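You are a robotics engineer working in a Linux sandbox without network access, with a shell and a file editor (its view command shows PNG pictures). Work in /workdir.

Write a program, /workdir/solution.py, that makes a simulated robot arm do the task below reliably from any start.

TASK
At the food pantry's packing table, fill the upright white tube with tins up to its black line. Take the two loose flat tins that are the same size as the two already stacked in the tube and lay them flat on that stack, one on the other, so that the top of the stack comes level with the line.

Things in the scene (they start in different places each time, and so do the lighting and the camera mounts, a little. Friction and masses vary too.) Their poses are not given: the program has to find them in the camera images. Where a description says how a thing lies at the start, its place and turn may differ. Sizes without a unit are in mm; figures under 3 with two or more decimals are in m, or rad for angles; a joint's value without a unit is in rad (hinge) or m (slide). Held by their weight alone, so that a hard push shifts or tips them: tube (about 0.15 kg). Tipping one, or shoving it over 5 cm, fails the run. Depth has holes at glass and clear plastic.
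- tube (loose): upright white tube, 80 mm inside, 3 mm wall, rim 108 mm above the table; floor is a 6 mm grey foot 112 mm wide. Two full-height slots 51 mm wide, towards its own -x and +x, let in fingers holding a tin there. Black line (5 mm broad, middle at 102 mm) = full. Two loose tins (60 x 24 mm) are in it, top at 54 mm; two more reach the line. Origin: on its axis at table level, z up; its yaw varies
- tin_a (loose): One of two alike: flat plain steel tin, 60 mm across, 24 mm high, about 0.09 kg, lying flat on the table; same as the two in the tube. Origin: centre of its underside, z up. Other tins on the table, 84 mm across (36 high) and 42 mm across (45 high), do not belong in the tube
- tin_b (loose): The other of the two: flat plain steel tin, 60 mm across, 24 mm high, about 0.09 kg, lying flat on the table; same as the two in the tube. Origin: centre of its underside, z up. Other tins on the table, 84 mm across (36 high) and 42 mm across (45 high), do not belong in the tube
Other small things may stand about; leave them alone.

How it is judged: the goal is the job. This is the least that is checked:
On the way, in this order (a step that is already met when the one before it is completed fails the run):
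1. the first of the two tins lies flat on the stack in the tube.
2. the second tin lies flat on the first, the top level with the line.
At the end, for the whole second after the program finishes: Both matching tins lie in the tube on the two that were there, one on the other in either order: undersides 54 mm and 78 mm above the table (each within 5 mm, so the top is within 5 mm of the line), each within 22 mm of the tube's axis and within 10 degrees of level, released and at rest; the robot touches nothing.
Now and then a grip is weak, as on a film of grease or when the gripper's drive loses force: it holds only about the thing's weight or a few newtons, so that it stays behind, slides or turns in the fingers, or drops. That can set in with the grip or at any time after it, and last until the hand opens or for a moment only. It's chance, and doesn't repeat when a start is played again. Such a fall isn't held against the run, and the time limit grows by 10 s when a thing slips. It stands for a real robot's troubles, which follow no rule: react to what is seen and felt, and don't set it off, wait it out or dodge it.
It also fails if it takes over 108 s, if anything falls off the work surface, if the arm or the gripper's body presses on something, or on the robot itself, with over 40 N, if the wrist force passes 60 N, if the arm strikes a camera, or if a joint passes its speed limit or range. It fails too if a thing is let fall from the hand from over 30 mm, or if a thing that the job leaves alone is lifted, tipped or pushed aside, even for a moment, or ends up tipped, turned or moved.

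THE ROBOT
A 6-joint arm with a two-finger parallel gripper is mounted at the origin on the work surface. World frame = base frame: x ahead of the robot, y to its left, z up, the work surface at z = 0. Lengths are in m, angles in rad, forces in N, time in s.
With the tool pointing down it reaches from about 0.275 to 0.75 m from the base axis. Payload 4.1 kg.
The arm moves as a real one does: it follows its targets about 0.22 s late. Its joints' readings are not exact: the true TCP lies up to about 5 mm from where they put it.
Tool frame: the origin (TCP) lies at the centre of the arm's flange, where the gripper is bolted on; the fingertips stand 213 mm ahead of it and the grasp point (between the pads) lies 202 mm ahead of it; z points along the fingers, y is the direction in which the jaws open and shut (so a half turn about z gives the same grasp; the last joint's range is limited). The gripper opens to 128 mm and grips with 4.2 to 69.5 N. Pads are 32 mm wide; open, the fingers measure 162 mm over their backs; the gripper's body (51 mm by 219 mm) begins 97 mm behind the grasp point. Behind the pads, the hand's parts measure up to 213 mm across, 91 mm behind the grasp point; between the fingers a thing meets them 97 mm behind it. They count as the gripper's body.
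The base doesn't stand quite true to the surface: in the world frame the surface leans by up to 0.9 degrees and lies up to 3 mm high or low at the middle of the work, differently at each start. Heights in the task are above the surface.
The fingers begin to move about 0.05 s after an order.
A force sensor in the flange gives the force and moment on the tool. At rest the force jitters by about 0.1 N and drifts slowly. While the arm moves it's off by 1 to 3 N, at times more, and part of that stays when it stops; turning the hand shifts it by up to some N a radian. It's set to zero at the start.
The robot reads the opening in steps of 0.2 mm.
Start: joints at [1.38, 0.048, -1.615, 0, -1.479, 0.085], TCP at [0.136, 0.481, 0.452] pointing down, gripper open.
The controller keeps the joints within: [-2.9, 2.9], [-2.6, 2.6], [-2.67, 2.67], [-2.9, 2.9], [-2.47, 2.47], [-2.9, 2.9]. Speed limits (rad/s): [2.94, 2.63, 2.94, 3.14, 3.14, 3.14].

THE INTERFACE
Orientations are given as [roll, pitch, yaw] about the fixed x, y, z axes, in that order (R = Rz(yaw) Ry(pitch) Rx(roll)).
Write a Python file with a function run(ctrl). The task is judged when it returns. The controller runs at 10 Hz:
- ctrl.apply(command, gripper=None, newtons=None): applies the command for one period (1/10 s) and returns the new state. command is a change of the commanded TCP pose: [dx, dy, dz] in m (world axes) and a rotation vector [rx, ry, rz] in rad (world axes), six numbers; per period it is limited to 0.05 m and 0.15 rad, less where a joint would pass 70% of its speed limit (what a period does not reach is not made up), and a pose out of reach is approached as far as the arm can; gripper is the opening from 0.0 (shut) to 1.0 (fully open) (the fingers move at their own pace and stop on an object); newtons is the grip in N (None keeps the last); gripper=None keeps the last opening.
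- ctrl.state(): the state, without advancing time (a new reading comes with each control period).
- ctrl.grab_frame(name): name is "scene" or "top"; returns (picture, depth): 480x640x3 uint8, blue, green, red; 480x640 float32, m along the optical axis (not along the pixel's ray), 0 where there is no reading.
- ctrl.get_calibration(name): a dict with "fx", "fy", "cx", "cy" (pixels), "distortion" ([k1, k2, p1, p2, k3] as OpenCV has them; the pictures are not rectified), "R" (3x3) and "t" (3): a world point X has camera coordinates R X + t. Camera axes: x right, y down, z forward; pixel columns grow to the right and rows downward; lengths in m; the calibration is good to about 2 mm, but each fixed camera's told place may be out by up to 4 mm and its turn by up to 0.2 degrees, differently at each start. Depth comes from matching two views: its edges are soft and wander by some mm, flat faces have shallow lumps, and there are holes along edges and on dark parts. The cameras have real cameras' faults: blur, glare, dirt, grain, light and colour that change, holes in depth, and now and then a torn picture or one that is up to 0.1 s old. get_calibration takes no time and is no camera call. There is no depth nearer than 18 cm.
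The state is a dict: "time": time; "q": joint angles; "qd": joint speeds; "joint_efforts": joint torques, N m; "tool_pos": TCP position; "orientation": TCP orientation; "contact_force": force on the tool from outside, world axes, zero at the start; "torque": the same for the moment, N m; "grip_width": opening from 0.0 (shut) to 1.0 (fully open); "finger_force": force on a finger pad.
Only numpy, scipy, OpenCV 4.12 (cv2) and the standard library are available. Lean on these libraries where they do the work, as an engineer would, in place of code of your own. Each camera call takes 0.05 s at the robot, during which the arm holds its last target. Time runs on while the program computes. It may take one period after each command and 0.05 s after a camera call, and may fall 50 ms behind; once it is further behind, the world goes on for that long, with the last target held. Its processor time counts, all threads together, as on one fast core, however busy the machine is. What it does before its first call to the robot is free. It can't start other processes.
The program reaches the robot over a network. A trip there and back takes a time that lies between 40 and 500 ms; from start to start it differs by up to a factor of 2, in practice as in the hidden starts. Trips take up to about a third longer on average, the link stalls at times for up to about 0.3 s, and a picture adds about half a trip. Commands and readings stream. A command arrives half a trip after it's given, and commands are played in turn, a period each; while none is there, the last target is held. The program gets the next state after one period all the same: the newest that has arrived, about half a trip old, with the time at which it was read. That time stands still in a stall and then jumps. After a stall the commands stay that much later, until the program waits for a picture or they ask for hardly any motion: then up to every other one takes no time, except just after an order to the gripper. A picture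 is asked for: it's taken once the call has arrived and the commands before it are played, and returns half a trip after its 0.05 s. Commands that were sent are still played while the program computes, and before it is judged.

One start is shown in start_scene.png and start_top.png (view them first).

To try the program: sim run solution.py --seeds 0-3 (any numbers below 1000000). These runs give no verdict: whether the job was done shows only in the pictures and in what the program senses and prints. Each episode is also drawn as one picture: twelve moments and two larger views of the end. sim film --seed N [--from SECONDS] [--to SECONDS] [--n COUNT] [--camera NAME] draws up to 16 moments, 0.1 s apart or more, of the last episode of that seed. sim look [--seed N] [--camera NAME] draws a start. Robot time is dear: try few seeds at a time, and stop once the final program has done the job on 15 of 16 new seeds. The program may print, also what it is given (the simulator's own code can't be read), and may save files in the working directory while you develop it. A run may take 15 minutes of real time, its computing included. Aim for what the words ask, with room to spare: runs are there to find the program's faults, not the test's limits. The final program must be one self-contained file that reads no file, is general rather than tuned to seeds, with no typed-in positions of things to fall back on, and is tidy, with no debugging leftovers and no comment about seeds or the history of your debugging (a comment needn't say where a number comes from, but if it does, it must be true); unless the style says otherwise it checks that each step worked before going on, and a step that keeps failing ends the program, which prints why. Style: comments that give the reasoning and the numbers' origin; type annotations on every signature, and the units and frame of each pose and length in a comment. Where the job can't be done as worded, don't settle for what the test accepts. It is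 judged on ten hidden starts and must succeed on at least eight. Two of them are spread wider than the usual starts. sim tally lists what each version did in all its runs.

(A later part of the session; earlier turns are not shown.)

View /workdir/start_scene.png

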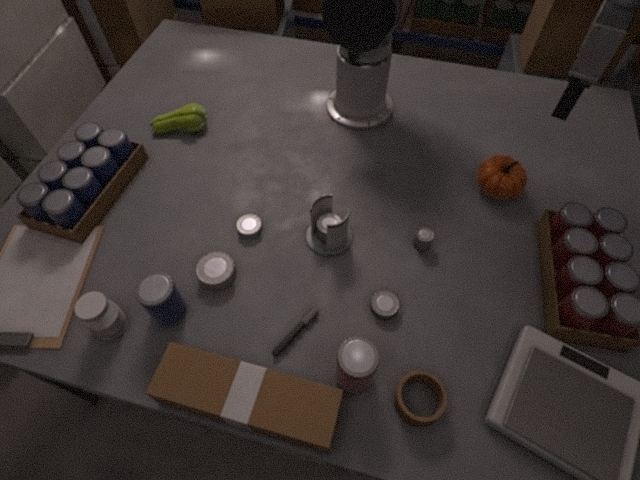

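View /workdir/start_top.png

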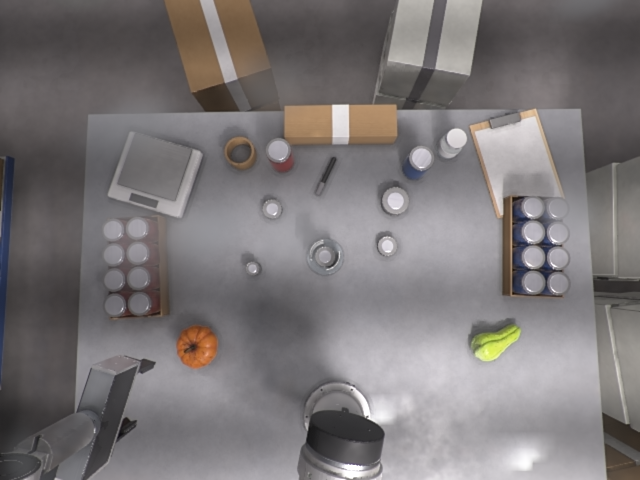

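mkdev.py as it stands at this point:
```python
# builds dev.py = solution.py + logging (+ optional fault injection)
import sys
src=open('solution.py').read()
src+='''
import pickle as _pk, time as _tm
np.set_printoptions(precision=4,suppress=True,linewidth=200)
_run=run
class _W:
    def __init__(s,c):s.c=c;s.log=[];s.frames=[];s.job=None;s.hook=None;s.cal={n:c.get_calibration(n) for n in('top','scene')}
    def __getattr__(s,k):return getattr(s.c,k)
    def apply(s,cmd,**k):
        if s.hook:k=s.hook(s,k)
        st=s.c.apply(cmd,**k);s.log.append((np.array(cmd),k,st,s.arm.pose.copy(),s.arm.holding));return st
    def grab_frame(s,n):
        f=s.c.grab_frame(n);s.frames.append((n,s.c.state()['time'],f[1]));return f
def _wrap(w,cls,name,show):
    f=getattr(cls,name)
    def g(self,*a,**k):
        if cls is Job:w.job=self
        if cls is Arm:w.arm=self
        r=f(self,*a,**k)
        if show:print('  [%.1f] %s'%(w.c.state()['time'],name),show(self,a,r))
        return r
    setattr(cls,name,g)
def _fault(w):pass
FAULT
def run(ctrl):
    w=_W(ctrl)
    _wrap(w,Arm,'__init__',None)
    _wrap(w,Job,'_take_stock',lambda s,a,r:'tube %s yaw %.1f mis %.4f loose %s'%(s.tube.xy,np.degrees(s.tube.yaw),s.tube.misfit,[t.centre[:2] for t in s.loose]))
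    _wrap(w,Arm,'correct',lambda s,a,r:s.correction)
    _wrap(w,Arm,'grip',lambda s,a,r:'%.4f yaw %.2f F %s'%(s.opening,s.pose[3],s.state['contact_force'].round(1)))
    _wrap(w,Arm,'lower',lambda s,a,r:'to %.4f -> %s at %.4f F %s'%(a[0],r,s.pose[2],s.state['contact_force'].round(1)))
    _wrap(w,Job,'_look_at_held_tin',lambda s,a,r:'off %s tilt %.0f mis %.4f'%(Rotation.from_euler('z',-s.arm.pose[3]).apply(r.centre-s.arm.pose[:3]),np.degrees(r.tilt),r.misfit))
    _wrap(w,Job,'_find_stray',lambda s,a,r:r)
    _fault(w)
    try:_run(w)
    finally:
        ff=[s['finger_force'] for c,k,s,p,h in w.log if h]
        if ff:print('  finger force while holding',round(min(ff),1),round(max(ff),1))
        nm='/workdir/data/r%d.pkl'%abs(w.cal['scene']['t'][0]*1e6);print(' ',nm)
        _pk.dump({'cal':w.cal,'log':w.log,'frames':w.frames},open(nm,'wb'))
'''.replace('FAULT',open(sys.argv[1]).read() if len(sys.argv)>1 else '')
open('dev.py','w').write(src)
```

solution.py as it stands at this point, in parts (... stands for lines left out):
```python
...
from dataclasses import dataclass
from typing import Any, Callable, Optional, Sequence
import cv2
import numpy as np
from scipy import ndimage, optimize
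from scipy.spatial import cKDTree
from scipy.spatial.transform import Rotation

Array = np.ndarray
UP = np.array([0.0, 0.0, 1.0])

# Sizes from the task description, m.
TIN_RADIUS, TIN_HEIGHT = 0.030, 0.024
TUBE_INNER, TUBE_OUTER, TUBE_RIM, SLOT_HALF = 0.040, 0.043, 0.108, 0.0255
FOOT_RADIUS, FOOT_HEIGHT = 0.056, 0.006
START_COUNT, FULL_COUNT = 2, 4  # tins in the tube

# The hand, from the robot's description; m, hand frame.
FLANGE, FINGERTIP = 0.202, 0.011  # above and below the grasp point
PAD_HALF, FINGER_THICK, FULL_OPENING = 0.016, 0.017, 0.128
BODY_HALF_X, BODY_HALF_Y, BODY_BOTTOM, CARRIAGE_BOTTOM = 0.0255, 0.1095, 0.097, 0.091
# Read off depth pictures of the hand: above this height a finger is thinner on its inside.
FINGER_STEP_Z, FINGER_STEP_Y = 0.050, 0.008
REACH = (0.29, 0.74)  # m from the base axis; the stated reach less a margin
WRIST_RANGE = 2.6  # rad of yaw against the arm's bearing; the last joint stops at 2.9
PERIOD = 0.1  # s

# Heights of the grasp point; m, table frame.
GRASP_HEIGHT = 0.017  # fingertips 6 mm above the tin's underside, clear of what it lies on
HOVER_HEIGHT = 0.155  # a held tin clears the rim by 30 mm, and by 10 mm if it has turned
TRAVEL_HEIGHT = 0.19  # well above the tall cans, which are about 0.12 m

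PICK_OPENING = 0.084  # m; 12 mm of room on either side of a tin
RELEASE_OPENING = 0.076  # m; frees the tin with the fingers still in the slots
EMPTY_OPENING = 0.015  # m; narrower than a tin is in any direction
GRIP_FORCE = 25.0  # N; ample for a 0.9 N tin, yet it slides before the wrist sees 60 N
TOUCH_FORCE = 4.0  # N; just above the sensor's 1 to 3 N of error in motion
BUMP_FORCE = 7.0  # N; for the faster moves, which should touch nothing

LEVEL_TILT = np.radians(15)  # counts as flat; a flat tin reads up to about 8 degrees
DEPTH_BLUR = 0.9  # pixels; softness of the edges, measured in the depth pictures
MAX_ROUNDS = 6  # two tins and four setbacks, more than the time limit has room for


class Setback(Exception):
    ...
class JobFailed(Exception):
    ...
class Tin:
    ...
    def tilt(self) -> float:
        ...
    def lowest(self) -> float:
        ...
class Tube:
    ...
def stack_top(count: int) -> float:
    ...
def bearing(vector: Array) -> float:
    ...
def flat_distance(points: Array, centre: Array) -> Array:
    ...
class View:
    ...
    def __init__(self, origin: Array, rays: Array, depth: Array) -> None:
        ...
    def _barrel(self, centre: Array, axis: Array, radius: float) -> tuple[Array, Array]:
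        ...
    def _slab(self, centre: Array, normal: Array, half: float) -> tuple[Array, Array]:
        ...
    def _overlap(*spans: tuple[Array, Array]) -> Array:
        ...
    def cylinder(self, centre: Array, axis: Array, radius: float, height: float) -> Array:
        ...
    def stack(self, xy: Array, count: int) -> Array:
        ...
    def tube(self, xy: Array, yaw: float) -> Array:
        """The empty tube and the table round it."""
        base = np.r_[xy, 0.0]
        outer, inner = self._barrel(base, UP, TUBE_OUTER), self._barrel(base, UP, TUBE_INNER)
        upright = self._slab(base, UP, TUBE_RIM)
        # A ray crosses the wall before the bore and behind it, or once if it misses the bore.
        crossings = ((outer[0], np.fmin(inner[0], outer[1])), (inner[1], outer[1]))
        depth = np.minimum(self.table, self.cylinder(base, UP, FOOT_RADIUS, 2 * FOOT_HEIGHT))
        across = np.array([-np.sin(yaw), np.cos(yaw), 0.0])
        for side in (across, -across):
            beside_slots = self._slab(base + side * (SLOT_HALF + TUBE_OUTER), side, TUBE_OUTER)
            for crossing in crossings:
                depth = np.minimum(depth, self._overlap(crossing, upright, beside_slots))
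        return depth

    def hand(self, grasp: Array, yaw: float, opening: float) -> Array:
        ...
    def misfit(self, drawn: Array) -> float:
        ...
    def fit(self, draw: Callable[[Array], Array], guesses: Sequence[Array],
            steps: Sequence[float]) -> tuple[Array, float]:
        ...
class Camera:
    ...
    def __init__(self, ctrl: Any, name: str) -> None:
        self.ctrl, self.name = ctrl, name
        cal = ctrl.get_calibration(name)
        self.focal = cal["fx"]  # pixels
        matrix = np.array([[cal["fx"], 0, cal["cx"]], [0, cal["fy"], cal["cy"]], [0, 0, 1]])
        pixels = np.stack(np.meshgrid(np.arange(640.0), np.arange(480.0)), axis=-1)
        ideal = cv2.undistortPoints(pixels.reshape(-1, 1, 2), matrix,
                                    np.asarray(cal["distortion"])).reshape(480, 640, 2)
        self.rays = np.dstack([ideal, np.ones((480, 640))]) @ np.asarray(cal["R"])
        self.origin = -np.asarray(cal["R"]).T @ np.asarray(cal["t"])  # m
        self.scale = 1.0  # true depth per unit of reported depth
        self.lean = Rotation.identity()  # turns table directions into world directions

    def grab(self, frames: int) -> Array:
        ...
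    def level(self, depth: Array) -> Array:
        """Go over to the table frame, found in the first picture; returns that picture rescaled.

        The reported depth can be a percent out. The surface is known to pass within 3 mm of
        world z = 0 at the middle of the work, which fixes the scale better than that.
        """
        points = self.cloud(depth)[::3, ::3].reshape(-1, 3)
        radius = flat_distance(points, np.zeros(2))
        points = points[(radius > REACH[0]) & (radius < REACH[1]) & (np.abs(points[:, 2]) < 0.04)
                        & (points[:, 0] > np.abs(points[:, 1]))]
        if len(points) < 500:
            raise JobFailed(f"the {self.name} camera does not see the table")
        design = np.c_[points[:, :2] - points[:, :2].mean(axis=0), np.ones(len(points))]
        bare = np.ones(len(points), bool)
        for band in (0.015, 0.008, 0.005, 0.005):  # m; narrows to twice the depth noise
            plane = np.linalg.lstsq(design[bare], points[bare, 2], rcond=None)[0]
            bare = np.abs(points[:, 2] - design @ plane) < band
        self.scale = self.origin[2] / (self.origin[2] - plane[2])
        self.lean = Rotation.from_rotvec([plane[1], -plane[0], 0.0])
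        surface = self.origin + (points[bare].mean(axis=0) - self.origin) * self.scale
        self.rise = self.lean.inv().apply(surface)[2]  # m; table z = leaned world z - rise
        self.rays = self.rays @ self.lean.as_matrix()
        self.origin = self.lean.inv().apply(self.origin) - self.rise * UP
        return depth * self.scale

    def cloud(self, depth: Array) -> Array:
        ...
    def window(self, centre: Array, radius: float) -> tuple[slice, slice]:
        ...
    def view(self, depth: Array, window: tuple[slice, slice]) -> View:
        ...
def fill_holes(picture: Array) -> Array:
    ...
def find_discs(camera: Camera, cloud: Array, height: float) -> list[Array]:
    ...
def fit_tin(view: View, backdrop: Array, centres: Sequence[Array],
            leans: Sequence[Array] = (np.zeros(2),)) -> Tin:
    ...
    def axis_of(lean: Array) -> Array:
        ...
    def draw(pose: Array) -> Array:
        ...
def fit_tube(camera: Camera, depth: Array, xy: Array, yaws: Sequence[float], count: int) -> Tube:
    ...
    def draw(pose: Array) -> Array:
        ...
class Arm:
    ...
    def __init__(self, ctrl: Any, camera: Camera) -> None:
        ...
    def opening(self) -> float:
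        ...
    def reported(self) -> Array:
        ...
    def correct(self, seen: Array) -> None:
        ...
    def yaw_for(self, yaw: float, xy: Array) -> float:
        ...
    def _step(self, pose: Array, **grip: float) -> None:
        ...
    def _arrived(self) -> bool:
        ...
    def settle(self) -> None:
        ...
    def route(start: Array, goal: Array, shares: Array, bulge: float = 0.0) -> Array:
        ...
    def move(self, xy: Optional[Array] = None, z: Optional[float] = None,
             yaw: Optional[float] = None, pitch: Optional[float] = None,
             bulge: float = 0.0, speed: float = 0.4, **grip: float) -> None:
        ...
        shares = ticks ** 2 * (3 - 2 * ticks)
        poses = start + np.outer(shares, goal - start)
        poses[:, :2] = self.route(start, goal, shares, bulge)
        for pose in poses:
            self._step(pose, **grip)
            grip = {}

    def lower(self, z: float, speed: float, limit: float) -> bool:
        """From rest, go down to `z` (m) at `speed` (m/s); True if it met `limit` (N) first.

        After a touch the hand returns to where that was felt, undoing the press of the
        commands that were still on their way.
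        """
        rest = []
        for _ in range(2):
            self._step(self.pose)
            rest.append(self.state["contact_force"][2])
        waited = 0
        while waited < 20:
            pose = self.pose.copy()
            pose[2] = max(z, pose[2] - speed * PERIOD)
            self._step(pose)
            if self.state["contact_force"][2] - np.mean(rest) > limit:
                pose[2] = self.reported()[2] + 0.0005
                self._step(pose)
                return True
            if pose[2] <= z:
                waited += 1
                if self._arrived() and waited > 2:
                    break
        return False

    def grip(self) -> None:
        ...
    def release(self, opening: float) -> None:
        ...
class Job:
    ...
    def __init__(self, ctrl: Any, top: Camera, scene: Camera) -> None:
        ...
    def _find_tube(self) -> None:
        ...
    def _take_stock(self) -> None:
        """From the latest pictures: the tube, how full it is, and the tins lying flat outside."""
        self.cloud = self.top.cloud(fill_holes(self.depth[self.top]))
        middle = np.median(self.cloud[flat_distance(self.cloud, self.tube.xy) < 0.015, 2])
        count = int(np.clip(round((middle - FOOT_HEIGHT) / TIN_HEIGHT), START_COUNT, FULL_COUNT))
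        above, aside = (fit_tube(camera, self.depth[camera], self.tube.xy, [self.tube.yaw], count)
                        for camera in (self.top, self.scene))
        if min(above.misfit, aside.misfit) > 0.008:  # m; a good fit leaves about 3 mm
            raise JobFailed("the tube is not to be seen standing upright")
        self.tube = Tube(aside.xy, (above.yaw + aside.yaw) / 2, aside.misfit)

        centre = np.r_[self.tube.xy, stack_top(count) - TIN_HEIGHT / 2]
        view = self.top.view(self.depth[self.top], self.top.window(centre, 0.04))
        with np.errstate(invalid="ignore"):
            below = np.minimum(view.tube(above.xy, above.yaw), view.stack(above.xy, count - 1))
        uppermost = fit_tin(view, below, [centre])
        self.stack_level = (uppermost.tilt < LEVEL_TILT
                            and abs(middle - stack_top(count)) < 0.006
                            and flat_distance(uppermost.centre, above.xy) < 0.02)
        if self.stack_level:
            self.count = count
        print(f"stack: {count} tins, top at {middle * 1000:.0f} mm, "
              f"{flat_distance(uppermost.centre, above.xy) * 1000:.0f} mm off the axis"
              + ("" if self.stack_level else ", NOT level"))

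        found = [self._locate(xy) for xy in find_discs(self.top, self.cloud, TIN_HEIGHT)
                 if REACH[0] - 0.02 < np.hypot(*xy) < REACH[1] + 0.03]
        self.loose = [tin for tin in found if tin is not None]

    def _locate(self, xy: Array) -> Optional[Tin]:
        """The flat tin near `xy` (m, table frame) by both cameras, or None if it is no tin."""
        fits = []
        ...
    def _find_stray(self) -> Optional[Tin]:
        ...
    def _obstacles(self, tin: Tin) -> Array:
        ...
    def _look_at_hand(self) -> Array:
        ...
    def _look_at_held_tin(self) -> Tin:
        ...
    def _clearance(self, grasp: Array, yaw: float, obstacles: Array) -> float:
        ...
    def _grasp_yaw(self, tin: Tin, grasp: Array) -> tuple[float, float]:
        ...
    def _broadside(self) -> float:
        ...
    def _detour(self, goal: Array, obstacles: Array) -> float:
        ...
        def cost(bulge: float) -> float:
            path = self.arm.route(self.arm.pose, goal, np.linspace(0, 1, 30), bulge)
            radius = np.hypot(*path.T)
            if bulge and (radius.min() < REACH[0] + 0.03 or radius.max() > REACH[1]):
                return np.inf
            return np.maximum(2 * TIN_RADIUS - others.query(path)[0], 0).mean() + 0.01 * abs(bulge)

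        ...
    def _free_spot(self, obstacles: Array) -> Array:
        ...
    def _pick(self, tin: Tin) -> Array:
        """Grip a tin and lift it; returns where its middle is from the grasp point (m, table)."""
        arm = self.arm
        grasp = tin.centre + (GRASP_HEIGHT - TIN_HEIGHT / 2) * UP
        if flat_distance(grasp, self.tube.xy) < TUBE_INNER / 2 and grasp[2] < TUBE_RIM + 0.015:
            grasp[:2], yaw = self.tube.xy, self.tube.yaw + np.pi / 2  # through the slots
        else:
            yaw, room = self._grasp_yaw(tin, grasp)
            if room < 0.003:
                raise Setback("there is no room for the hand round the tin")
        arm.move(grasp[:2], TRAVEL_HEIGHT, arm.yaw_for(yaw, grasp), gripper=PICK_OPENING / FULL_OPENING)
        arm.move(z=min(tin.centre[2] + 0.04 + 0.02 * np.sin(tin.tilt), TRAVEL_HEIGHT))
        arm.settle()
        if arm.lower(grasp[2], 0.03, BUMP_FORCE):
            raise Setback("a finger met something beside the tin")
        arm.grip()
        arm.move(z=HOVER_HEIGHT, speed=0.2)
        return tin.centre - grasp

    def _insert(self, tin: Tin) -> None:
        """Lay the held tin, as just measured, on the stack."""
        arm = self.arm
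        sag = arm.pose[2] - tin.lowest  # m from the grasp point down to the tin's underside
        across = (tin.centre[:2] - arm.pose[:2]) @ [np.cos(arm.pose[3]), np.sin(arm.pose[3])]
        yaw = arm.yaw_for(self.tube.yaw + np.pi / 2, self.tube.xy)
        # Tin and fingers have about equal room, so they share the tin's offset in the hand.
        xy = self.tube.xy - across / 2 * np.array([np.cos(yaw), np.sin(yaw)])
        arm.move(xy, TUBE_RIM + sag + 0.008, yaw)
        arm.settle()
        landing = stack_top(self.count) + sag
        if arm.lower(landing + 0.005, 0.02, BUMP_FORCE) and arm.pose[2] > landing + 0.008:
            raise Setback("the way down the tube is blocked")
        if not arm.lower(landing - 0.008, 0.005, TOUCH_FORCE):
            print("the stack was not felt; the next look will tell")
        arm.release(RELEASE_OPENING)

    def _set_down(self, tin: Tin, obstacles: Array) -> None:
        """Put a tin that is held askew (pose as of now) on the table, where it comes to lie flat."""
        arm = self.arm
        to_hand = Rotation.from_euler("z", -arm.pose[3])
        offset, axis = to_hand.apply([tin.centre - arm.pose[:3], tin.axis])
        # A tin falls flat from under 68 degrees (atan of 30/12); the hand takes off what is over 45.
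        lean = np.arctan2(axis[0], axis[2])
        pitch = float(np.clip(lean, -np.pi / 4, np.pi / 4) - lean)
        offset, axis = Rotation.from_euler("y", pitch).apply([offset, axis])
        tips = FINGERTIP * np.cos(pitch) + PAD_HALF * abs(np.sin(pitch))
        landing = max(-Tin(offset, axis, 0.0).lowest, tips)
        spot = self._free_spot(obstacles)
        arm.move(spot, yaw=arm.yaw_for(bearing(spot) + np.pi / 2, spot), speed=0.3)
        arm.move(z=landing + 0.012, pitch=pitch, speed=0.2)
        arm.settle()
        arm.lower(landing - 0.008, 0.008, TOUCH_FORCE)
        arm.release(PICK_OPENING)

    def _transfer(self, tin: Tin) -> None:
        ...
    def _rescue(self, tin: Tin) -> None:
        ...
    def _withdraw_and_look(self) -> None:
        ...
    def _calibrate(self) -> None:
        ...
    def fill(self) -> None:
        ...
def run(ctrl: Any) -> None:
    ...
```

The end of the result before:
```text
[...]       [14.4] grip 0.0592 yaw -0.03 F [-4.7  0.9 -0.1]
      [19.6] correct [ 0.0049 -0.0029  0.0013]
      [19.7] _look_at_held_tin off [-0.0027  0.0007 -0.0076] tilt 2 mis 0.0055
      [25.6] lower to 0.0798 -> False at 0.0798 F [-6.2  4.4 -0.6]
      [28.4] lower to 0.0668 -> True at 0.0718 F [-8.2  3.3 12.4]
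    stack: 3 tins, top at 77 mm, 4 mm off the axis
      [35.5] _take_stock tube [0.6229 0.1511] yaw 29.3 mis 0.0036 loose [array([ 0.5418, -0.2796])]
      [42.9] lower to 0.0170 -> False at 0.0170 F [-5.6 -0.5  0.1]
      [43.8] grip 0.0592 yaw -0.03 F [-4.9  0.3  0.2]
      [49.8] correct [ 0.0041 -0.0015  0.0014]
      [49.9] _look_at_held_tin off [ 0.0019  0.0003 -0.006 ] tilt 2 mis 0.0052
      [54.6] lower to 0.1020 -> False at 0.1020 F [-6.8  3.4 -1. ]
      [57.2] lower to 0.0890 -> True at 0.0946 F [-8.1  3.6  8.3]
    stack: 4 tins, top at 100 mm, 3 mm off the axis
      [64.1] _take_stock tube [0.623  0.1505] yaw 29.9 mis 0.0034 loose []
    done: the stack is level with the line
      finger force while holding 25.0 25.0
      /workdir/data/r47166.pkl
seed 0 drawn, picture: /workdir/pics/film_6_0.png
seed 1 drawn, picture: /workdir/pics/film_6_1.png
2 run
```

```bash
cd /workdir; cat > lg.py <<'E'
import pickle,sys,numpy as np
np.set_printoptions(precision=1,suppress=True,linewidth=200)
r=pickle.load(open(sys.argv[1],'rb'))
for c,k,s,p,h in r['log']:
    if float(sys.argv[2])<s['time']<float(sys.argv[3]):print('%.2f cmd %.1f z %.1f'%(s['time'],p[2]*1e3,s['tool_pos'][2]*1e3-202),s['contact_force'],(s['torque']*100),'w %.1f ff %.1f'%(s['grip_width']*128,s['finger_force']),k)
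E
python3 lg.py data/r85735.pkl 24 29.5; echo; python3 lg.py data/r47166.pkl 26 29.8
```

View /workdir/pics/film_6_0.png

```text
24.06 cmd 86.0 z 93.9 [ 1.5 -0.4 -1.9] [-3.1 -4.9 -0.4] w 59.4 ff 13.3 {}
24.06 cmd 84.0 z 93.9 [ 1.5 -0.4 -1.9] [-3.1 -4.9 -0.4] w 59.4 ff 13.3 {}
24.31 cmd 82.0 z 88.9 [ 1.6 -1.1 -0.7] [-4.2 -4.1 -1.7] w 59.4 ff 13.3 {}
24.40 cmd 80.0 z 87.1 [ 1.3 -0.7 -0.6] [-2.6 -3.4 -0.9] w 59.4 ff 13.3 {}
24.49 cmd 78.0 z 85.2 [ 0.9 -0.3 -0.9] [-1.8 -2.7  0.1] w 59.4 ff 13.3 {}
24.57 cmd 77.0 z 83.9 [ 1.7  0.4 -0.3] [-0.8 -3.2 -2.6] w 59.4 ff 13.3 {}
24.67 cmd 77.0 z 82.4 [ 0.7  0.2 -0.6] [-0.4 -2.8 -0.3] w 59.4 ff 13.3 {}
24.78 cmd 77.0 z 80.5 [ 0.6  0.2 -0.6] [-0.7 -4.  -1.3] w 59.4 ff 13.3 {}
24.89 cmd 77.0 z 78.3 [ 1.1 -0.1 -1.3] [-3.  -1.3 -0.4] w 59.4 ff 13.3 {}
24.98 cmd 77.0 z 76.4 [ 1.6 -0.9 -0.8] [-5.4 -5.3 -1.7] w 59.4 ff 13.3 {}
25.11 cmd 77.0 z 74.5 [ 1.6 -0.3 -1.7] [-1.6 -4.9 -0.9] w 59.4 ff 13.3 {}
25.20 cmd 77.0 z 73.9 [ 1.5 -0.2 -1.2] [-2.9 -4.2 -1. ] w 59.4 ff 13.3 {}
25.30 cmd 77.0 z 73.9 [ 1.4 -0.4 -1.1] [-2.9 -3.3 -1.9] w 59.4 ff 13.3 {}
25.39 cmd 77.0 z 73.9 [ 1.5 -0.4 -1.1] [-2.7 -4.2 -1.9] w 59.4 ff 13.3 {}
25.49 cmd 76.5 z 73.9 [ 1.8 -0.  -1.1] [-2.1 -4.2 -2.1] w 59.4 ff 13.3 {}
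25.60 cmd 76.0 z 73.9 [ 1.5 -0.6 -1. ] [-3.8 -4.8 -2.1] w 59.4 ff 13.3 {}
25.68 cmd 75.5 z 73.8 [ 1.4 -0.2 -1.1] [-3.1 -4.5 -1. ] w 59.4 ff 13.3 {}
25.76 cmd 75.0 z 73.8 [ 1.6 -0.2 -0.7] [-2.6 -6.1 -1. ] w 59.4 ff 13.3 {}
25.78 cmd 74.5 z 73.8 [ 1.7 -0.1 -0.7] [-2.6 -4.1  0. ] w 59.4 ff 13.3 {}
25.96 cmd 74.0 z 73.6 [ 1.5 -0.7 -0.4] [-2.9 -5.7 -0.8] w 59.4 ff 13.3 {}
26.05 cmd 73.5 z 73.2 [ 1.5 -0.4 -0. ] [-0.7 -5.  -1.4] w 59.4 ff 13.3 {}
26.20 cmd 73.0 z 72.3 [ 1.1 -1.  -1.1] [-3.3 -4.1 -1. ] w 59.4 ff 13.3 {}
26.29 cmd 72.5 z 71.8 [ 1.4 -0.5 -1.5] [-2.9 -4.5 -1.2] w 59.4 ff 13.3 {}
26.37 cmd 72.0 z 71.6 [ 1.3 -1.1 -1. ] [-3.9 -3.4 -0.9] w 59.4 ff 13.3 {}
26.50 cmd 71.5 z 71.0 [ 0.9 -0.7 -0.5] [-5.1 -2.2  0.1] w 59.4 ff 13.3 {}
26.57 cmd 71.0 z 70.6 [ 1.3 -0.8 -0.8] [-3.4 -2.1 -0.8] w 59.4 ff 13.3 {}
26.71 cmd 70.5 z 69.9 [ 1.2 -0.7 -1.4] [-2.3 -3.6 -2.3] w 59.4 ff 13.3 {}
26.79 cmd 70.0 z 69.5 [ 1.1 -0.8 -1.3] [-4.8 -4.1 -0.9] w 59.4 ff 13.3 {}
26.89 cmd 69.5 z 69.0 [ 1.2 -0.6 -1. ] [-4.6 -3.5 -0.6] w 59.4 ff 13.3 {}
26.92 cmd 69.0 z 68.9 [ 1.3 -0.8 -1.2] [-3.8 -3.8 -0.5] w 59.4 ff 13.3 {}
26.92 cmd 68.5 z 68.9 [ 1.3 -0.8 -1.2] [-3.8 -3.8 -0.5] w 59.4 ff 13.3 {}
27.20 cmd 68.0 z 67.5 [ 1.3 -0.5 -0.5] [-0.7 -5.  -1.4] w 59.4 ff 13.3 {}
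27.30 cmd 67.5 z 67.2 [ 1.8 -0.3  0.7] [ 1.4  3.  -0.9] w 59.4 ff 13.3 {}
27.40 cmd 67.0 z 66.8 [ 1.8 -0.2  1.2] [ 2.7  2.6 -1. ] w 59.4 ff 13.3 {}
27.47 cmd 66.5 z 66.5 [1.3 0.  1.8] [ 1.9 -0.1 -0. ] w 59.4 ff 13.3 {}
27.57 cmd 66.0 z 66.0 [ 1.5 -0.2  1.8] [ 0.3 -2.4 -1.4] w 59.4 ff 13.3 {}
27.70 cmd 65.5 z 65.3 [ 1.6 -0.4  1.2] [-3.2 -7.3  0.1] w 59.4 ff 13.3 {}
27.80 cmd 65.0 z 64.8 [ 1.5 -0.5  1.5] [-5.9 -8.9 -0.6] w 59.4 ff 13.3 {}
27.91 cmd 64.5 z 64.3 [ 1.8 -0.7  1.4] [ -4.2 -11.3  -0.4] w 59.4 ff 13.3 {}
27.93 cmd 64.0 z 64.1 [ 0.9 -0.7  1.6] [ -6.5 -10.9  -0. ] w 59.4 ff 13.3 {}
28.11 cmd 64.0 z 63.3 [ 1.6 -0.6  1.7] [ -6.1 -13.   -1.3] w 59.4 ff 13.4 {}
28.17 cmd 64.0 z 63.0 [ 2.  -0.2  1.5] [ -9.9 -14.7  -1.3] w 59.4 ff 13.2 {}
28.29 cmd 64.0 z 62.4 [ 1.7 -0.3  1.6] [ -8.4 -16.4  -1.8] w 59.4 ff 13.3 {}
28.38 cmd 64.0 z 61.9 [ 2.4 -0.8  1.6] [ -9.7 -15.8  -1.7] w 59.4 ff 13.3 {}
28.42 cmd 64.0 z 61.7 [ 1.7 -0.5  2. ] [ -9.4 -17.4  -0.9] w 59.4 ff 13.3 {'gripper': 0.59375}
28.42 cmd 64.0 z 61.7 [ 1.7 -0.5  2. ] [ -9.4 -17.4  -0.9] w 59.4 ff 13.3 {}
28.67 cmd 64.0 z 60.8 [ 2.6 -0.5  1. ] [ -9.  -16.2  -2.3] w 59.4 ff 13.3 {}
28.79 cmd 64.0 z 60.8 [ 2.4 -0.4  1.4] [ -8.  -10.6  -2.1] w 59.4 ff 13.3 {}
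28.88 cmd 64.0 z 60.8 [ 2.2 -0.4  1.2] [-8.4 -7.6 -1.7] w 59.4 ff 13.3 {}
29.01 cmd 64.0 z 60.7 [ 2.3 -0.1  0.3] [-3.  -6.2 -1.7] w 73.7 ff 0.0 {}
29.07 cmd 64.0 z 60.6 [ 2.3 -0.5  0.2] [-1.  -7.8 -2. ] w 75.5 ff 0.0 {}
29.18 cmd 69.4 z 60.6 [ 2.  -0.6  0.3] [-2.9 -5.9 -0.9] w 75.9 ff 0.0 {}
29.27 cmd 83.7 z 60.6 [ 2.  -0.6  0.2] [-1.8 -6.6 -0.5] w 75.9 ff 0.0 {}
29.35 cmd 103.9 z 60.6 [ 2.1 -0.3  0.6] [-3.3 -6.6 -1.1] w 75.9 ff 0.0 {}

26.08 cmd 78.8 z 77.5 [-5.9  4.1 -0.6] [ 2.   2.1 -8.5] w 59.2 ff 25.0 {}
26.15 cmd 78.3 z 77.4 [-6.1  4.3 -1. ] [ 2.3  1.7 -7.7] w 59.2 ff 25.0 {}
26.29 cmd 77.8 z 77.4 [-6.   4.3 -0.8] [ 2.1  3.6 -9.1] w 59.2 ff 25.0 {}
26.41 cmd 77.3 z 77.4 [-6.3  4.  -1. ] [ 2.6  2.6 -9. ] w 59.2 ff 25.0 {}
26.51 cmd 76.8 z 77.2 [-6.5  4.3 -1.1] [  2.7   2.2 -10.1] w 59.2 ff 25.0 {}
26.54 cmd 76.3 z 77.1 [-6.3  3.9 -1.2] [ 1.2  2.  -8.4] w 59.2 ff 25.0 {}
26.64 cmd 75.8 z 76.5 [-6.3  4.1 -0.5] [ 1.2  2.7 -8.6] w 59.2 ff 25.0 {}
26.80 cmd 75.3 z 75.6 [-6.7  3.5 -0.1] [ 0.1  2.7 -9. ] w 59.2 ff 25.0 {}
26.80 cmd 74.8 z 75.6 [-6.7  3.5 -0.1] [ 0.1  2.7 -9. ] w 59.2 ff 25.0 {}
27.00 cmd 74.3 z 74.7 [-6.2  4.  -0.8] [  1.5   3.1 -10.6] w 59.2 ff 25.0 {}
27.11 cmd 73.8 z 74.2 [-6.4  3.6 -0.6] [ 1.   3.  -8.9] w 59.2 ff 25.0 {}
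27.20 cmd 73.3 z 73.7 [-6.3  3.7 -0.7] [ 1.9  1.8 -8.9] w 59.2 ff 25.0 {}
27.29 cmd 72.8 z 73.2 [-6.3  4.2 -1.2] [ 2.8  3.2 -8.4] w 59.2 ff 25.0 {}
27.34 cmd 72.3 z 73.0 [-6.2  4.2 -0.8] [ 2.1  3.1 -8.3] w 59.2 ff 25.0 {}
27.40 cmd 71.8 z 72.7 [-6.3  4.6 -1. ] [ 2.6  2.3 -8. ] w 59.2 ff 25.0 {}
27.57 cmd 71.3 z 71.9 [-6.9  4.1 -0.9] [ 2.3  1.1 -9.3] w 59.2 ff 25.0 {}
27.70 cmd 70.8 z 71.2 [-6.2  4.  -0.5] [ 0.1  1.6 -9.8] w 59.2 ff 25.0 {}
27.81 cmd 70.3 z 70.7 [-6.7  4.5 -0.1] [ 1.   1.7 -8.6] w 59.2 ff 25.0 {}
27.90 cmd 69.8 z 70.2 [-6.2  4.4 -0.9] [ 1.9  1.5 -7.9] w 59.2 ff 25.0 {}
28.00 cmd 69.3 z 69.7 [-6.4  4.3 -0.3] [ 0.7  2.3 -8.6] w 59.2 ff 25.0 {}
28.10 cmd 68.8 z 69.2 [-5.7  4.4 -0.3] [ 1.4  2.4 -9. ] w 59.2 ff 25.0 {}
28.17 cmd 68.3 z 68.9 [-6.4  4.9  2.7] [ 8.8 14.1 -9. ] w 59.2 ff 25.0 {}
28.26 cmd 67.8 z 68.9 [-7.8  4.4  7.8] [-0.9 46.5 -8.4] w 59.2 ff 25.0 {}
28.40 cmd 67.3 z 68.8 [-8.2  3.3 12.4] [-22.7  79.2  -7.5] w 59.2 ff 25.0 {}
28.50 cmd 71.8 z 68.8 [-9.1  3.  16.8] [-30.3 103.4  -7.5] w 59.2 ff 25.1 {'gripper': 0.59375}
28.57 cmd 71.8 z 68.8 [-9.9  2.7 19.7] [-37.  122.5  -8.8] w 59.2 ff 25.1 {}
28.65 cmd 71.8 z 68.8 [-11.    2.5  22.9] [-40.  142.   -9.7] w 59.2 ff 25.1 {}
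28.80 cmd 71.8 z 68.7 [-12.1   3.2  28.8] [-33.6 180.1  -8.7] w 59.2 ff 25.1 {}
28.90 cmd 71.8 z 68.7 [-12.1   3.6  29.6] [-30.9 183.5  -7.8] w 59.2 ff 25.1 {}
28.99 cmd 71.8 z 68.0 [-6.7  4.1 -0.8] [-1.4  8.5 -9.4] w 70.2 ff 0.0 {}
29.09 cmd 71.8 z 68.0 [-5.9  4.4 -0.1] [ 2.1  2.4 -8.1] w 75.3 ff 0.0 {}
29.20 cmd 71.8 z 68.0 [-5.9  4.5  0.1] [ 2.7  3.  -8.8] w 75.9 ff 0.0 {}
29.27 cmd 76.9 z 68.1 [-6.2  4.4 -0.1] [ 2.7  3.5 -8. ] w 75.9 ff 0.0 {}
29.34 cmd 90.3 z 68.4 [-6.8  4.1 -0. ] [ 2.1  2.8 -9.2] w 75.9 ff 0.0 {}
29.51 cmd 109.2 z 69.1 [-6.2  4.6  0.3] [ 2.1  1.2 -9. ] w 75.9 ff 0.0 {}
29.61 cmd 130.9 z 69.3 [-6.   4.3  0.5] [ 2.3  1.4 -8.5] w 75.9 ff 0.0 {}
29.70 cmd 152.6 z 69.6 [-6.   4.4 -0.5] [ 2.   2.8 -7.5] w 75.9 ff 0.0 {}
```

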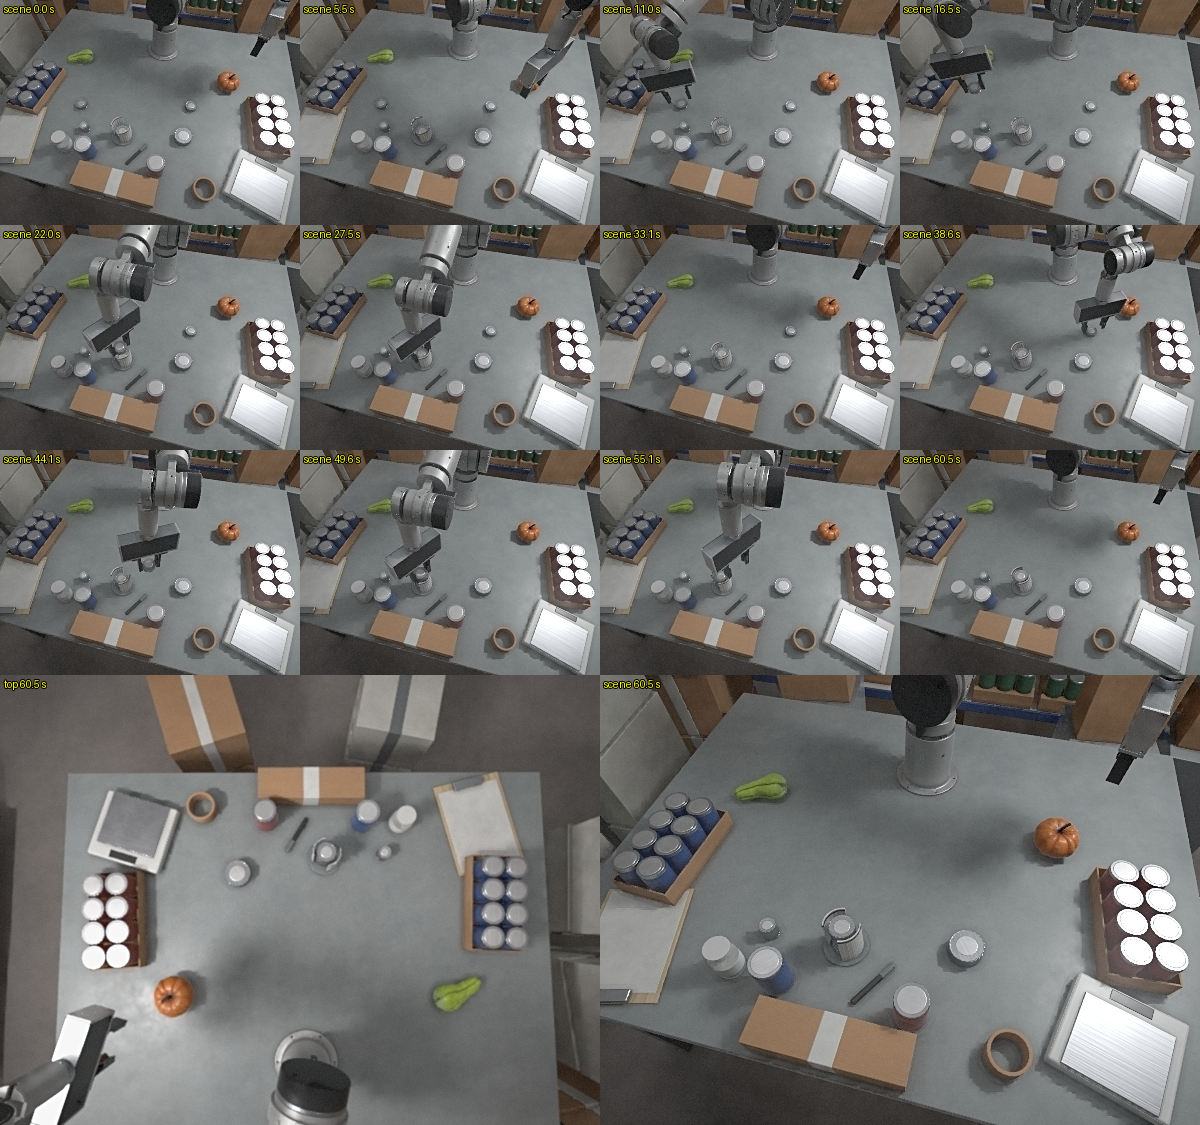

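```bash
cd /workdir; python3 - <<'E'
s=open('solution.py').read()
def R(a,b):
    global s
    assert s.count(a)==1,a
    s=s.replace(a,b)
R("""GRIP_FORCE = 25.0  # N; ample for a 0.9 N tin, yet it slides before the wrist sees 60 N
TOUCH_FORCE = 4.0  # N; just above the sensor's 1 to 3 N of error in motion
BUMP_FORCE = 7.0  # N; for the faster moves, which should touch nothing
""","""GRIP_FORCE = 20.0  # N; ample for a 0.9 N tin, yet light enough to let a jammed tin slide
TOUCH_FORCE = 2.2  # N; at a creep the reading was seen to wander by under 1 N
BUMP_FORCE = 6.0  # N; twice the sensor's usual error in motion
# A press builds up at about 9 N/mm (measured), and the arm stops some 0.7 s after a touch.
CREEP_SPEED = 0.003  # m/s; for meaning to touch: about 20 N at the most
WARY_SPEED = 0.008  # m/s; for passing the rim: a hit would stay under the 60 N limit
""")
R("""beside_slots = self._slab(base + side * (SLOT_HALF + TUBE_OUTER), side, TUBE_OUTER)""",
"""beside_slots = self._slab(base + side * (SLOT_SEEN + TUBE_OUTER), side, TUBE_OUTER)""")
R("""FOOT_RADIUS, FOOT_HEIGHT = 0.056, 0.006
START_COUNT, FULL_COUNT = 2, 4  # tins in the tube
""","""FOOT_RADIUS, FOOT_HEIGHT = 0.056, 0.006
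START_COUNT, FULL_COUNT = 2, 4  # tins in the tube
SLOT_SEEN = SLOT_HALF + 0.001  # drawn this wide, the slots match the depth pictures best
""")
R("""into world directions
""","""into world directions
        self.rise = 0.0  # m; how high the surface passes under the world's origin
""")
R("""[2]  # m; table z = leaned world z - rise""","[2]")
R('''    def lower(self, z: float, speed: float, limit: float) -> bool:
        """From rest, go down to `z` (m) at `speed` (m/s); True if it met `limit` (N) first.

        After''','''    def lower(self, stages: Sequence[tuple[float, float]], limit: float) -> bool:
        """From rest, go down by stages of (to z in m, at m/s); True if it met `limit` (N) first.

        After''')
R("""        waited = 0
        while waited < 20:
            pose = self.pose.copy()
""","""        z, waited = stages[-1][0], 0
        while waited < 20:
            pose = self.pose.copy()
            speed = next((speed for end, speed in stages if pose[2] > end), 0.0)
""")
R("""                pose[2] = self.reported()[2] + 0.0005
                self._step(pose)
""","""                pose[2] = self.reported()[2] + 0.0003
                for _ in range(3):  # the arm's lag
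                    self._step(pose)
""")
R("arm.lower(grasp[2], 0.03, BUMP_FORCE)","arm.lower([(grasp[2] + 0.005, 0.03), (grasp[2], 0.015)], BUMP_FORCE)")
R("""        arm.move(xy, TUBE_RIM + sag + 0.008, yaw)
""","""        arm.move(xy, TUBE_RIM + sag + 0.012, yaw)
""")
R("""        if arm.lower(landing + 0.005, 0.02, BUMP_FORCE) and arm.pose[2] > landing + 0.008:
""","""        stages = [(TUBE_RIM + sag + 0.003, 0.02), (TUBE_RIM + FINGERTIP - 0.003, WARY_SPEED),
                  (landing + 0.003, 0.02)]
        if arm.lower(stages, BUMP_FORCE) and arm.pose[2] > landing + 0.006:
""")
R("arm.lower(landing - 0.008, 0.005, TOUCH_FORCE)","arm.lower([(landing - 0.008, CREEP_SPEED)], TOUCH_FORCE)")
R("arm.move(z=landing + 0.012, pitch=pitch, speed=0.2)","arm.move(z=landing + 0.008, pitch=pitch, speed=0.2)")
R("arm.lower(landing - 0.008, 0.008, TOUCH_FORCE)","arm.lower([(landing - 0.005, 1.5 * CREEP_SPEED)], TOUCH_FORCE)")
R("""        grasp = tin.centre + (GRASP_HEIGHT - TIN_HEIGHT / 2) * UP
""","""        grasp = tin.centre + (GRASP_HEIGHT - TIN_HEIGHT / 2) * UP
        if not REACH[0] < np.hypot(*grasp[:2]) < REACH[1]:
            raise JobFailed("a tin lies out of the arm's reach")
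""")
R("REACH = (0.29, 0.74)  # m from the base axis; the stated reach less a margin","REACH = (0.275, 0.76)  # m from the base axis, pointing down; stated as about 0.275 to 0.75")
R("radius.max() > REACH[1]):","radius.max() > REACH[1] - 0.04):")
R("""for xy in find_discs(self.top, self.cloud, TIN_HEIGHT)
                 if REACH[0] - 0.02 < np.hypot(*xy) < REACH[1] + 0.03]""","""for xy in find_discs(self.top, self.cloud, TIN_HEIGHT)
                 if REACH[0] < np.hypot(*xy) < REACH[1]]""")
open('solution.py','w').write(s)
E
sed -i "s/(a\[0\],r,s.pose/(a[0][-1][0],r,s.pose/" mkdev.py; python3 mkdev.py; sim run dev.py --seeds 10-15 | grep -v "lower to 0.0170 -> False"
```

```text
seed 10: ran (67.91 s, 1.41 s of it while the program computed)
  peaks (forces smoothed over 0.04 s; joint_speed as a share of its limit): {'wrist_N': 22.55, 'joint_speed': 0.38}
  printed:
    stack: 2 tins, top at 53 mm, 2 mm off the axis
      [4.6] _take_stock tube [0.5668 0.0192] yaw -23.7 mis 0.0030 loose [array([0.5194, 0.3203]), array([ 0.5249, -0.154 ])]
      [9.6] correct [ 0.0021 -0.0017  0.0019]
      [15.8] grip 0.0594 yaw 0.29 F [0.7 1.2 1.5]
      [20.6] correct [0.0029 0.0014 0.0021]
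      [20.7] _look_at_held_tin off [-0.001   0.001  -0.0053] tilt 2 mis 0.0066
      [27.9] lower to 0.0755 -> False at 0.0755 F [-0.1 -0.1 -0.7]
      [30.6] lower to 0.0645 -> True at 0.0718 F [-2.3  0.4 12.7]
    stack: 3 tins, top at 77 mm, 2 mm off the axis
      [37.8] _take_stock tube [0.5676 0.0196] yaw -23.5 mis 0.0030 loose [array([0.5194, 0.3196])]
      [44.8] grip 0.0594 yaw 0.21 F [1.1 1.  1.5]
      [50.6] correct [ 0.0027 -0.      0.0021]
      [50.7] _look_at_held_tin off [-0.0008  0.0011 -0.0052] tilt 4 mis 0.0056
      [56.7] lower to 0.1001 -> False at 0.1001 F [-0.4  0.  -0.2]
      [59.7] lower to 0.0891 -> True at 0.0960 F [-2.   0.9 11.6]
    stack: 4 tins, top at 102 mm, 2 mm off the axis
      [66.4] _take_stock tube [0.5672 0.0196] yaw -24.5 mis 0.0030 loose []
    done: the stack is level with the line
      finger force while holding 20.0 20.0
      /workdir/data/r86150.pkl
seed 11: ran (70.77 s, 1.18 s of it while the program computed)
  peaks (forces smoothed over 0.04 s; joint_speed as a share of its limit): {'wrist_N': 21.14, 'joint_speed': 0.36}
  printed:
    stack: 2 tins, top at 53 mm, 2 mm off the axis
      [4.4] _take_stock tube [0.5835 0.0196] yaw -30.8 mis 0.0024 loose [array([0.6832, 0.1055]), array([ 0.3865, -0.3154])]
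      [9.6] correct [ 0.0008 -0.005   0.003 ]
      [16.5] grip 0.0594 yaw 0.34 F [-1.   0.5  0.3]
      [22.1] correct [ 0.0009 -0.0024  0.0033]
      [22.2] _look_at_held_tin off [ 0.0002  0.     -0.0068] tilt 2 mis 0.0063
      [29.3] lower to 0.0771 -> False at 0.0771 F [-0.5 -0.1  0.2]
      [32.4] lower to 0.0661 -> True at 0.0726 F [-3.8  0.5 13.7]
    stack: 3 tins, top at 77 mm, 1 mm off the axis
      [39.6] _take_stock tube [0.583  0.0196] yaw -31.4 mis 0.0024 loose [array([0.6828, 0.1053])]
      [47.5] grip 0.0594 yaw 0.34 F [-1.3  0.7  1.3]
      [53.2] correct [ 0.0021 -0.0042  0.0054]
      [53.3] _look_at_held_tin off [ 0.      0.0002 -0.0085] tilt 2 mis 0.0060
      [59.4] lower to 0.1027 -> False at 0.1027 F [-0.5 -0.6 -0.2]
      [62.6] lower to 0.0917 -> True at 0.0980 F [-3.5  1.  13. ]
    stack: 4 tins, top at 100 mm, 2 mm off the axis
      [69.2] _take_stock tube [0.583  0.0196] yaw -32.0 mis 0.0027 loose []
    done: the stack is level with the line
      finger force while holding 20.0 20.0
      /workdir/data/r93000.pkl
seed 12: ran (59.02 s, 1.42 s of it while the program computed)
  peaks (forces smoothed over 0.04 s; joint_speed as a share of its limit): {'wrist_N': 23.24, 'joint_speed': 0.39}
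  printed:
    stack: 2 tins, top at 52 mm, 5 mm off the axis
      [3.3] _take_stock tube [0.4311 0.0675] yaw -21.5 mis 0.0026 loose [array([ 0.5242, -0.0891]), array([0.5174, 0.1522])]
      [7.0] correct [ 0.0036 -0.002  -0.0004]
      [12.4] grip 0.0594 yaw 0.15 F [-0.7  2.1  2.9]
      [16.1] correct [ 0.0032 -0.0023  0.0003]
      [16.2] _look_at_held_tin off [-0.0012  0.0014 -0.0072] tilt 5 mis 0.0066
      [23.6] lower to 0.0788 -> False at 0.0788 F [-0.6  0.2 -0.5]
      [26.9] lower to 0.0678 -> True at 0.0724 F [-4.2 -0.4 15.1]
    stack: 3 tins, top at 76 mm, 5 mm off the axis
      [32.4] _take_stock tube [0.4307 0.0679] yaw -22.2 mis 0.0029 loose [array([ 0.5249, -0.089 ])]
      [39.5] grip 0.0594 yaw -0.37 F [0.1 1.6 2.5]
      [43.7] correct [ 0.0033 -0.0002  0.    ]
      [43.8] _look_at_held_tin off [-0.002  -0.0004 -0.0062] tilt 3 mis 0.0067
      [49.6] lower to 0.1008 -> False at 0.1008 F [-1.1  0.5 -0.5]
      [52.6] lower to 0.0898 -> True at 0.0958 F [-5.   0.4 17.3]
    stack: 4 tins, top at 100 mm, 6 mm off the axis
      [57.6] _take_stock tube [0.4306 0.0675] yaw -21.8 mis 0.0026 loose []
    done: the stack is level with the line
      finger force while holding 20.0 20.0
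      /workdir/data/r126996.pkl
seed 13: ran (65.95 s, 1.11 s of it while the program computed)
  peaks (forces smoothed over 0.04 s; joint_speed as a share of its limit): {'wrist_N': 20.84, 'joint_speed': 0.39}
  printed:
    stack: 2 tins, top at 52 mm, 5 mm off the axis
      [4.1] _take_stock tube [0.5803 0.0346] yaw -17.4 mis 0.0029 loose [array([ 0.6147, -0.2359]), array([0.5727, 0.2387])]
      [8.7] correct [-0.0008 -0.0032  0.0028]
      [14.7] grip 0.0594 yaw 0.25 F [2.2 2.4 0.2]
      [19.5] correct [-0.     -0.0035  0.0036]
      [19.6] _look_at_held_tin off [-0.0018  0.0005 -0.0061] tilt 2 mis 0.0068
      [26.9] lower to 0.0761 -> False at 0.0761 F [ 0.7  0.7 -0.5]
      [29.6] lower to 0.0651 -> True at 0.0720 F [-1.9  0.4 12.1]
    stack: 3 tins, top at 76 mm, 2 mm off the axis
      [36.2] _take_stock tube [0.5802 0.0346] yaw -17.0 mis 0.0026 loose [array([ 0.6142, -0.2358])]
      [44.4] grip 0.0594 yaw 0.25 F [2.3 1.7 2. ]
      [49.0] correct [-0.0013 -0.0009  0.0029]
      [49.1] _look_at_held_tin off [ 0.0042 -0.0007 -0.0054] tilt 3 mis 0.0071
      [55.2] lower to 0.0999 -> False at 0.0999 F [ 1.2  0.3 -0.7]
      [58.1] lower to 0.0889 -> True at 0.0951 F [-1.5  0.4 12.3]
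    stack: 4 tins, top at 100 mm, 2 mm off the axis
      [64.4] _take_stock tube [0.5804 0.0344] yaw -16.9 mis 0.0027 loose []
    done: the stack is level with the line
      finger force while holding 20.0 20.0
      /workdir/data/r65908.pkl
seed 14: ran (76.32 s, 1.65 s of it while the program computed)
  peaks (forces smoothed over 0.04 s; joint_speed as a share of its limit): {'wrist_N': 22.72, 'joint_speed': 0.42}
  printed:
    stack: 2 tins, top at 52 mm, 1 mm off the axis
      [5.3] _take_stock tube [ 0.5547 -0.1203] yaw 25.4 mis 0.0027 loose [array([0.6226, 0.265 ]), array([0.5159, 0.3089])]
      [11.2] correct [ 0.0001 -0.0023  0.0017]
      [18.5] grip 0.0594 yaw 0.50 F [-0.3  0.6 -0.2]
      [24.9] correct [ 0.0008 -0.0027  0.0023]
      [25.0] _look_at_held_tin off [-0.0036  0.0005 -0.0083] tilt 2 mis 0.0060
      [33.2] lower to 0.0782 -> False at 0.0782 F [ 0.8  0.  -1.3]
      [36.2] lower to 0.0672 -> True at 0.0741 F [-2.6 -0.1 10.5]
    stack: 3 tins, top at 76 mm, 2 mm off the axis
      [43.8] _take_stock tube [ 0.5555 -0.1204] yaw 25.8 mis 0.0029 loose [array([0.6221, 0.2646])]
      [51.6] grip 0.0594 yaw 0.50 F [-0.5  0.3 -1. ]
      [57.4] correct [-0.0002 -0.002   0.0023]
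      [57.5] _look_at_held_tin off [-0.0026 -0.0002 -0.0079] tilt 1 mis 0.0055
      [64.5] lower to 0.1014 -> False at 0.1014 F [ 0.5  0.  -1.3]
      [67.4] lower to 0.0904 -> True at 0.0975 F [-2.5  0.1 11. ]
    stack: 4 tins, top at 101 mm, 5 mm off the axis
      [74.7] _take_stock tube [ 0.5547 -0.1205] yaw 26.0 mis 0.0030 loose []
    done: the stack is level with the line
      finger force while holding 20.0 20.0
      /workdir/data/r85812.pkl
seed 15: ran (70.6 s, 0.97 s of it while the program computed)
  peaks (forces smoothed over 0.04 s; joint_speed as a share of its limit): {'wrist_N': 20.67, 'joint_speed': 0.38}
  printed:
    stack: 2 tins, top at 54 mm, 4 mm off the axis
      [4.8] _take_stock tube [0.5332 0.1343] yaw -32.2 mis 0.0029 loose [array([ 0.4732, -0.2394]), array([0.4105, 0.3008])]
      [9.5] correct [ 0.004  -0.0034  0.0033]
      [15.8] grip 0.0594 yaw 0.00 F [ 0.8 -2.   1.6]
      [21.0] correct [ 0.0048 -0.0031  0.0029]
      [21.1] _look_at_held_tin off [-0.003   0.0007 -0.0065] tilt 4 mis 0.0061
      [28.7] lower to 0.0777 -> False at 0.0777 F [-0.5 -0.3  0.2]
      [32.2] lower to 0.0667 -> True at 0.0715 F [-2.3  0.3 14.8]
    stack: 3 tins, top at 79 mm, 5 mm off the axis
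      [39.2] _take_stock tube [0.5334 0.1344] yaw -31.5 mis 0.0030 loose [array([ 0.4725, -0.2393])]
      [47.6] grip 0.0594 yaw 0.00 F [ 0.4 -2.1  1.2]
      [53.2] correct [ 0.0031 -0.0009  0.0028]
      [53.3] _look_at_held_tin off [ 0.0022 -0.     -0.0058] tilt 0 mis 0.0059
      [59.4] lower to 0.0989 -> False at 0.0989 F [ 0.6 -0.3 -0. ]
      [62.4] lower to 0.0879 -> True at 0.0942 F [-1.3 -0.1 11.2]
    stack: 4 tins, top at 103 mm, 5 mm off the axis
      [69.1] _take_stock tube [0.5334 0.1344] yaw -31.6 mis 0.0030 loose []
    done: the stack is level with the line
      finger force while holding 20.0 20.0
      /workdir/data/r63123.pkl
seed 10 drawn, picture: /workdir/pics/film_12_10.png
seed 11 drawn, picture: /workdir/pics/film_12_11.png
seed 12 drawn, picture: /workdir/pics/film_12_12.png
seed 13 drawn, picture: /workdir/pics/film_12_13.png
seed 14 drawn, picture: /workdir/pics/film_12_14.png
seed 15 drawn, picture: /workdir/pics/film_12_15.png
6 run
```

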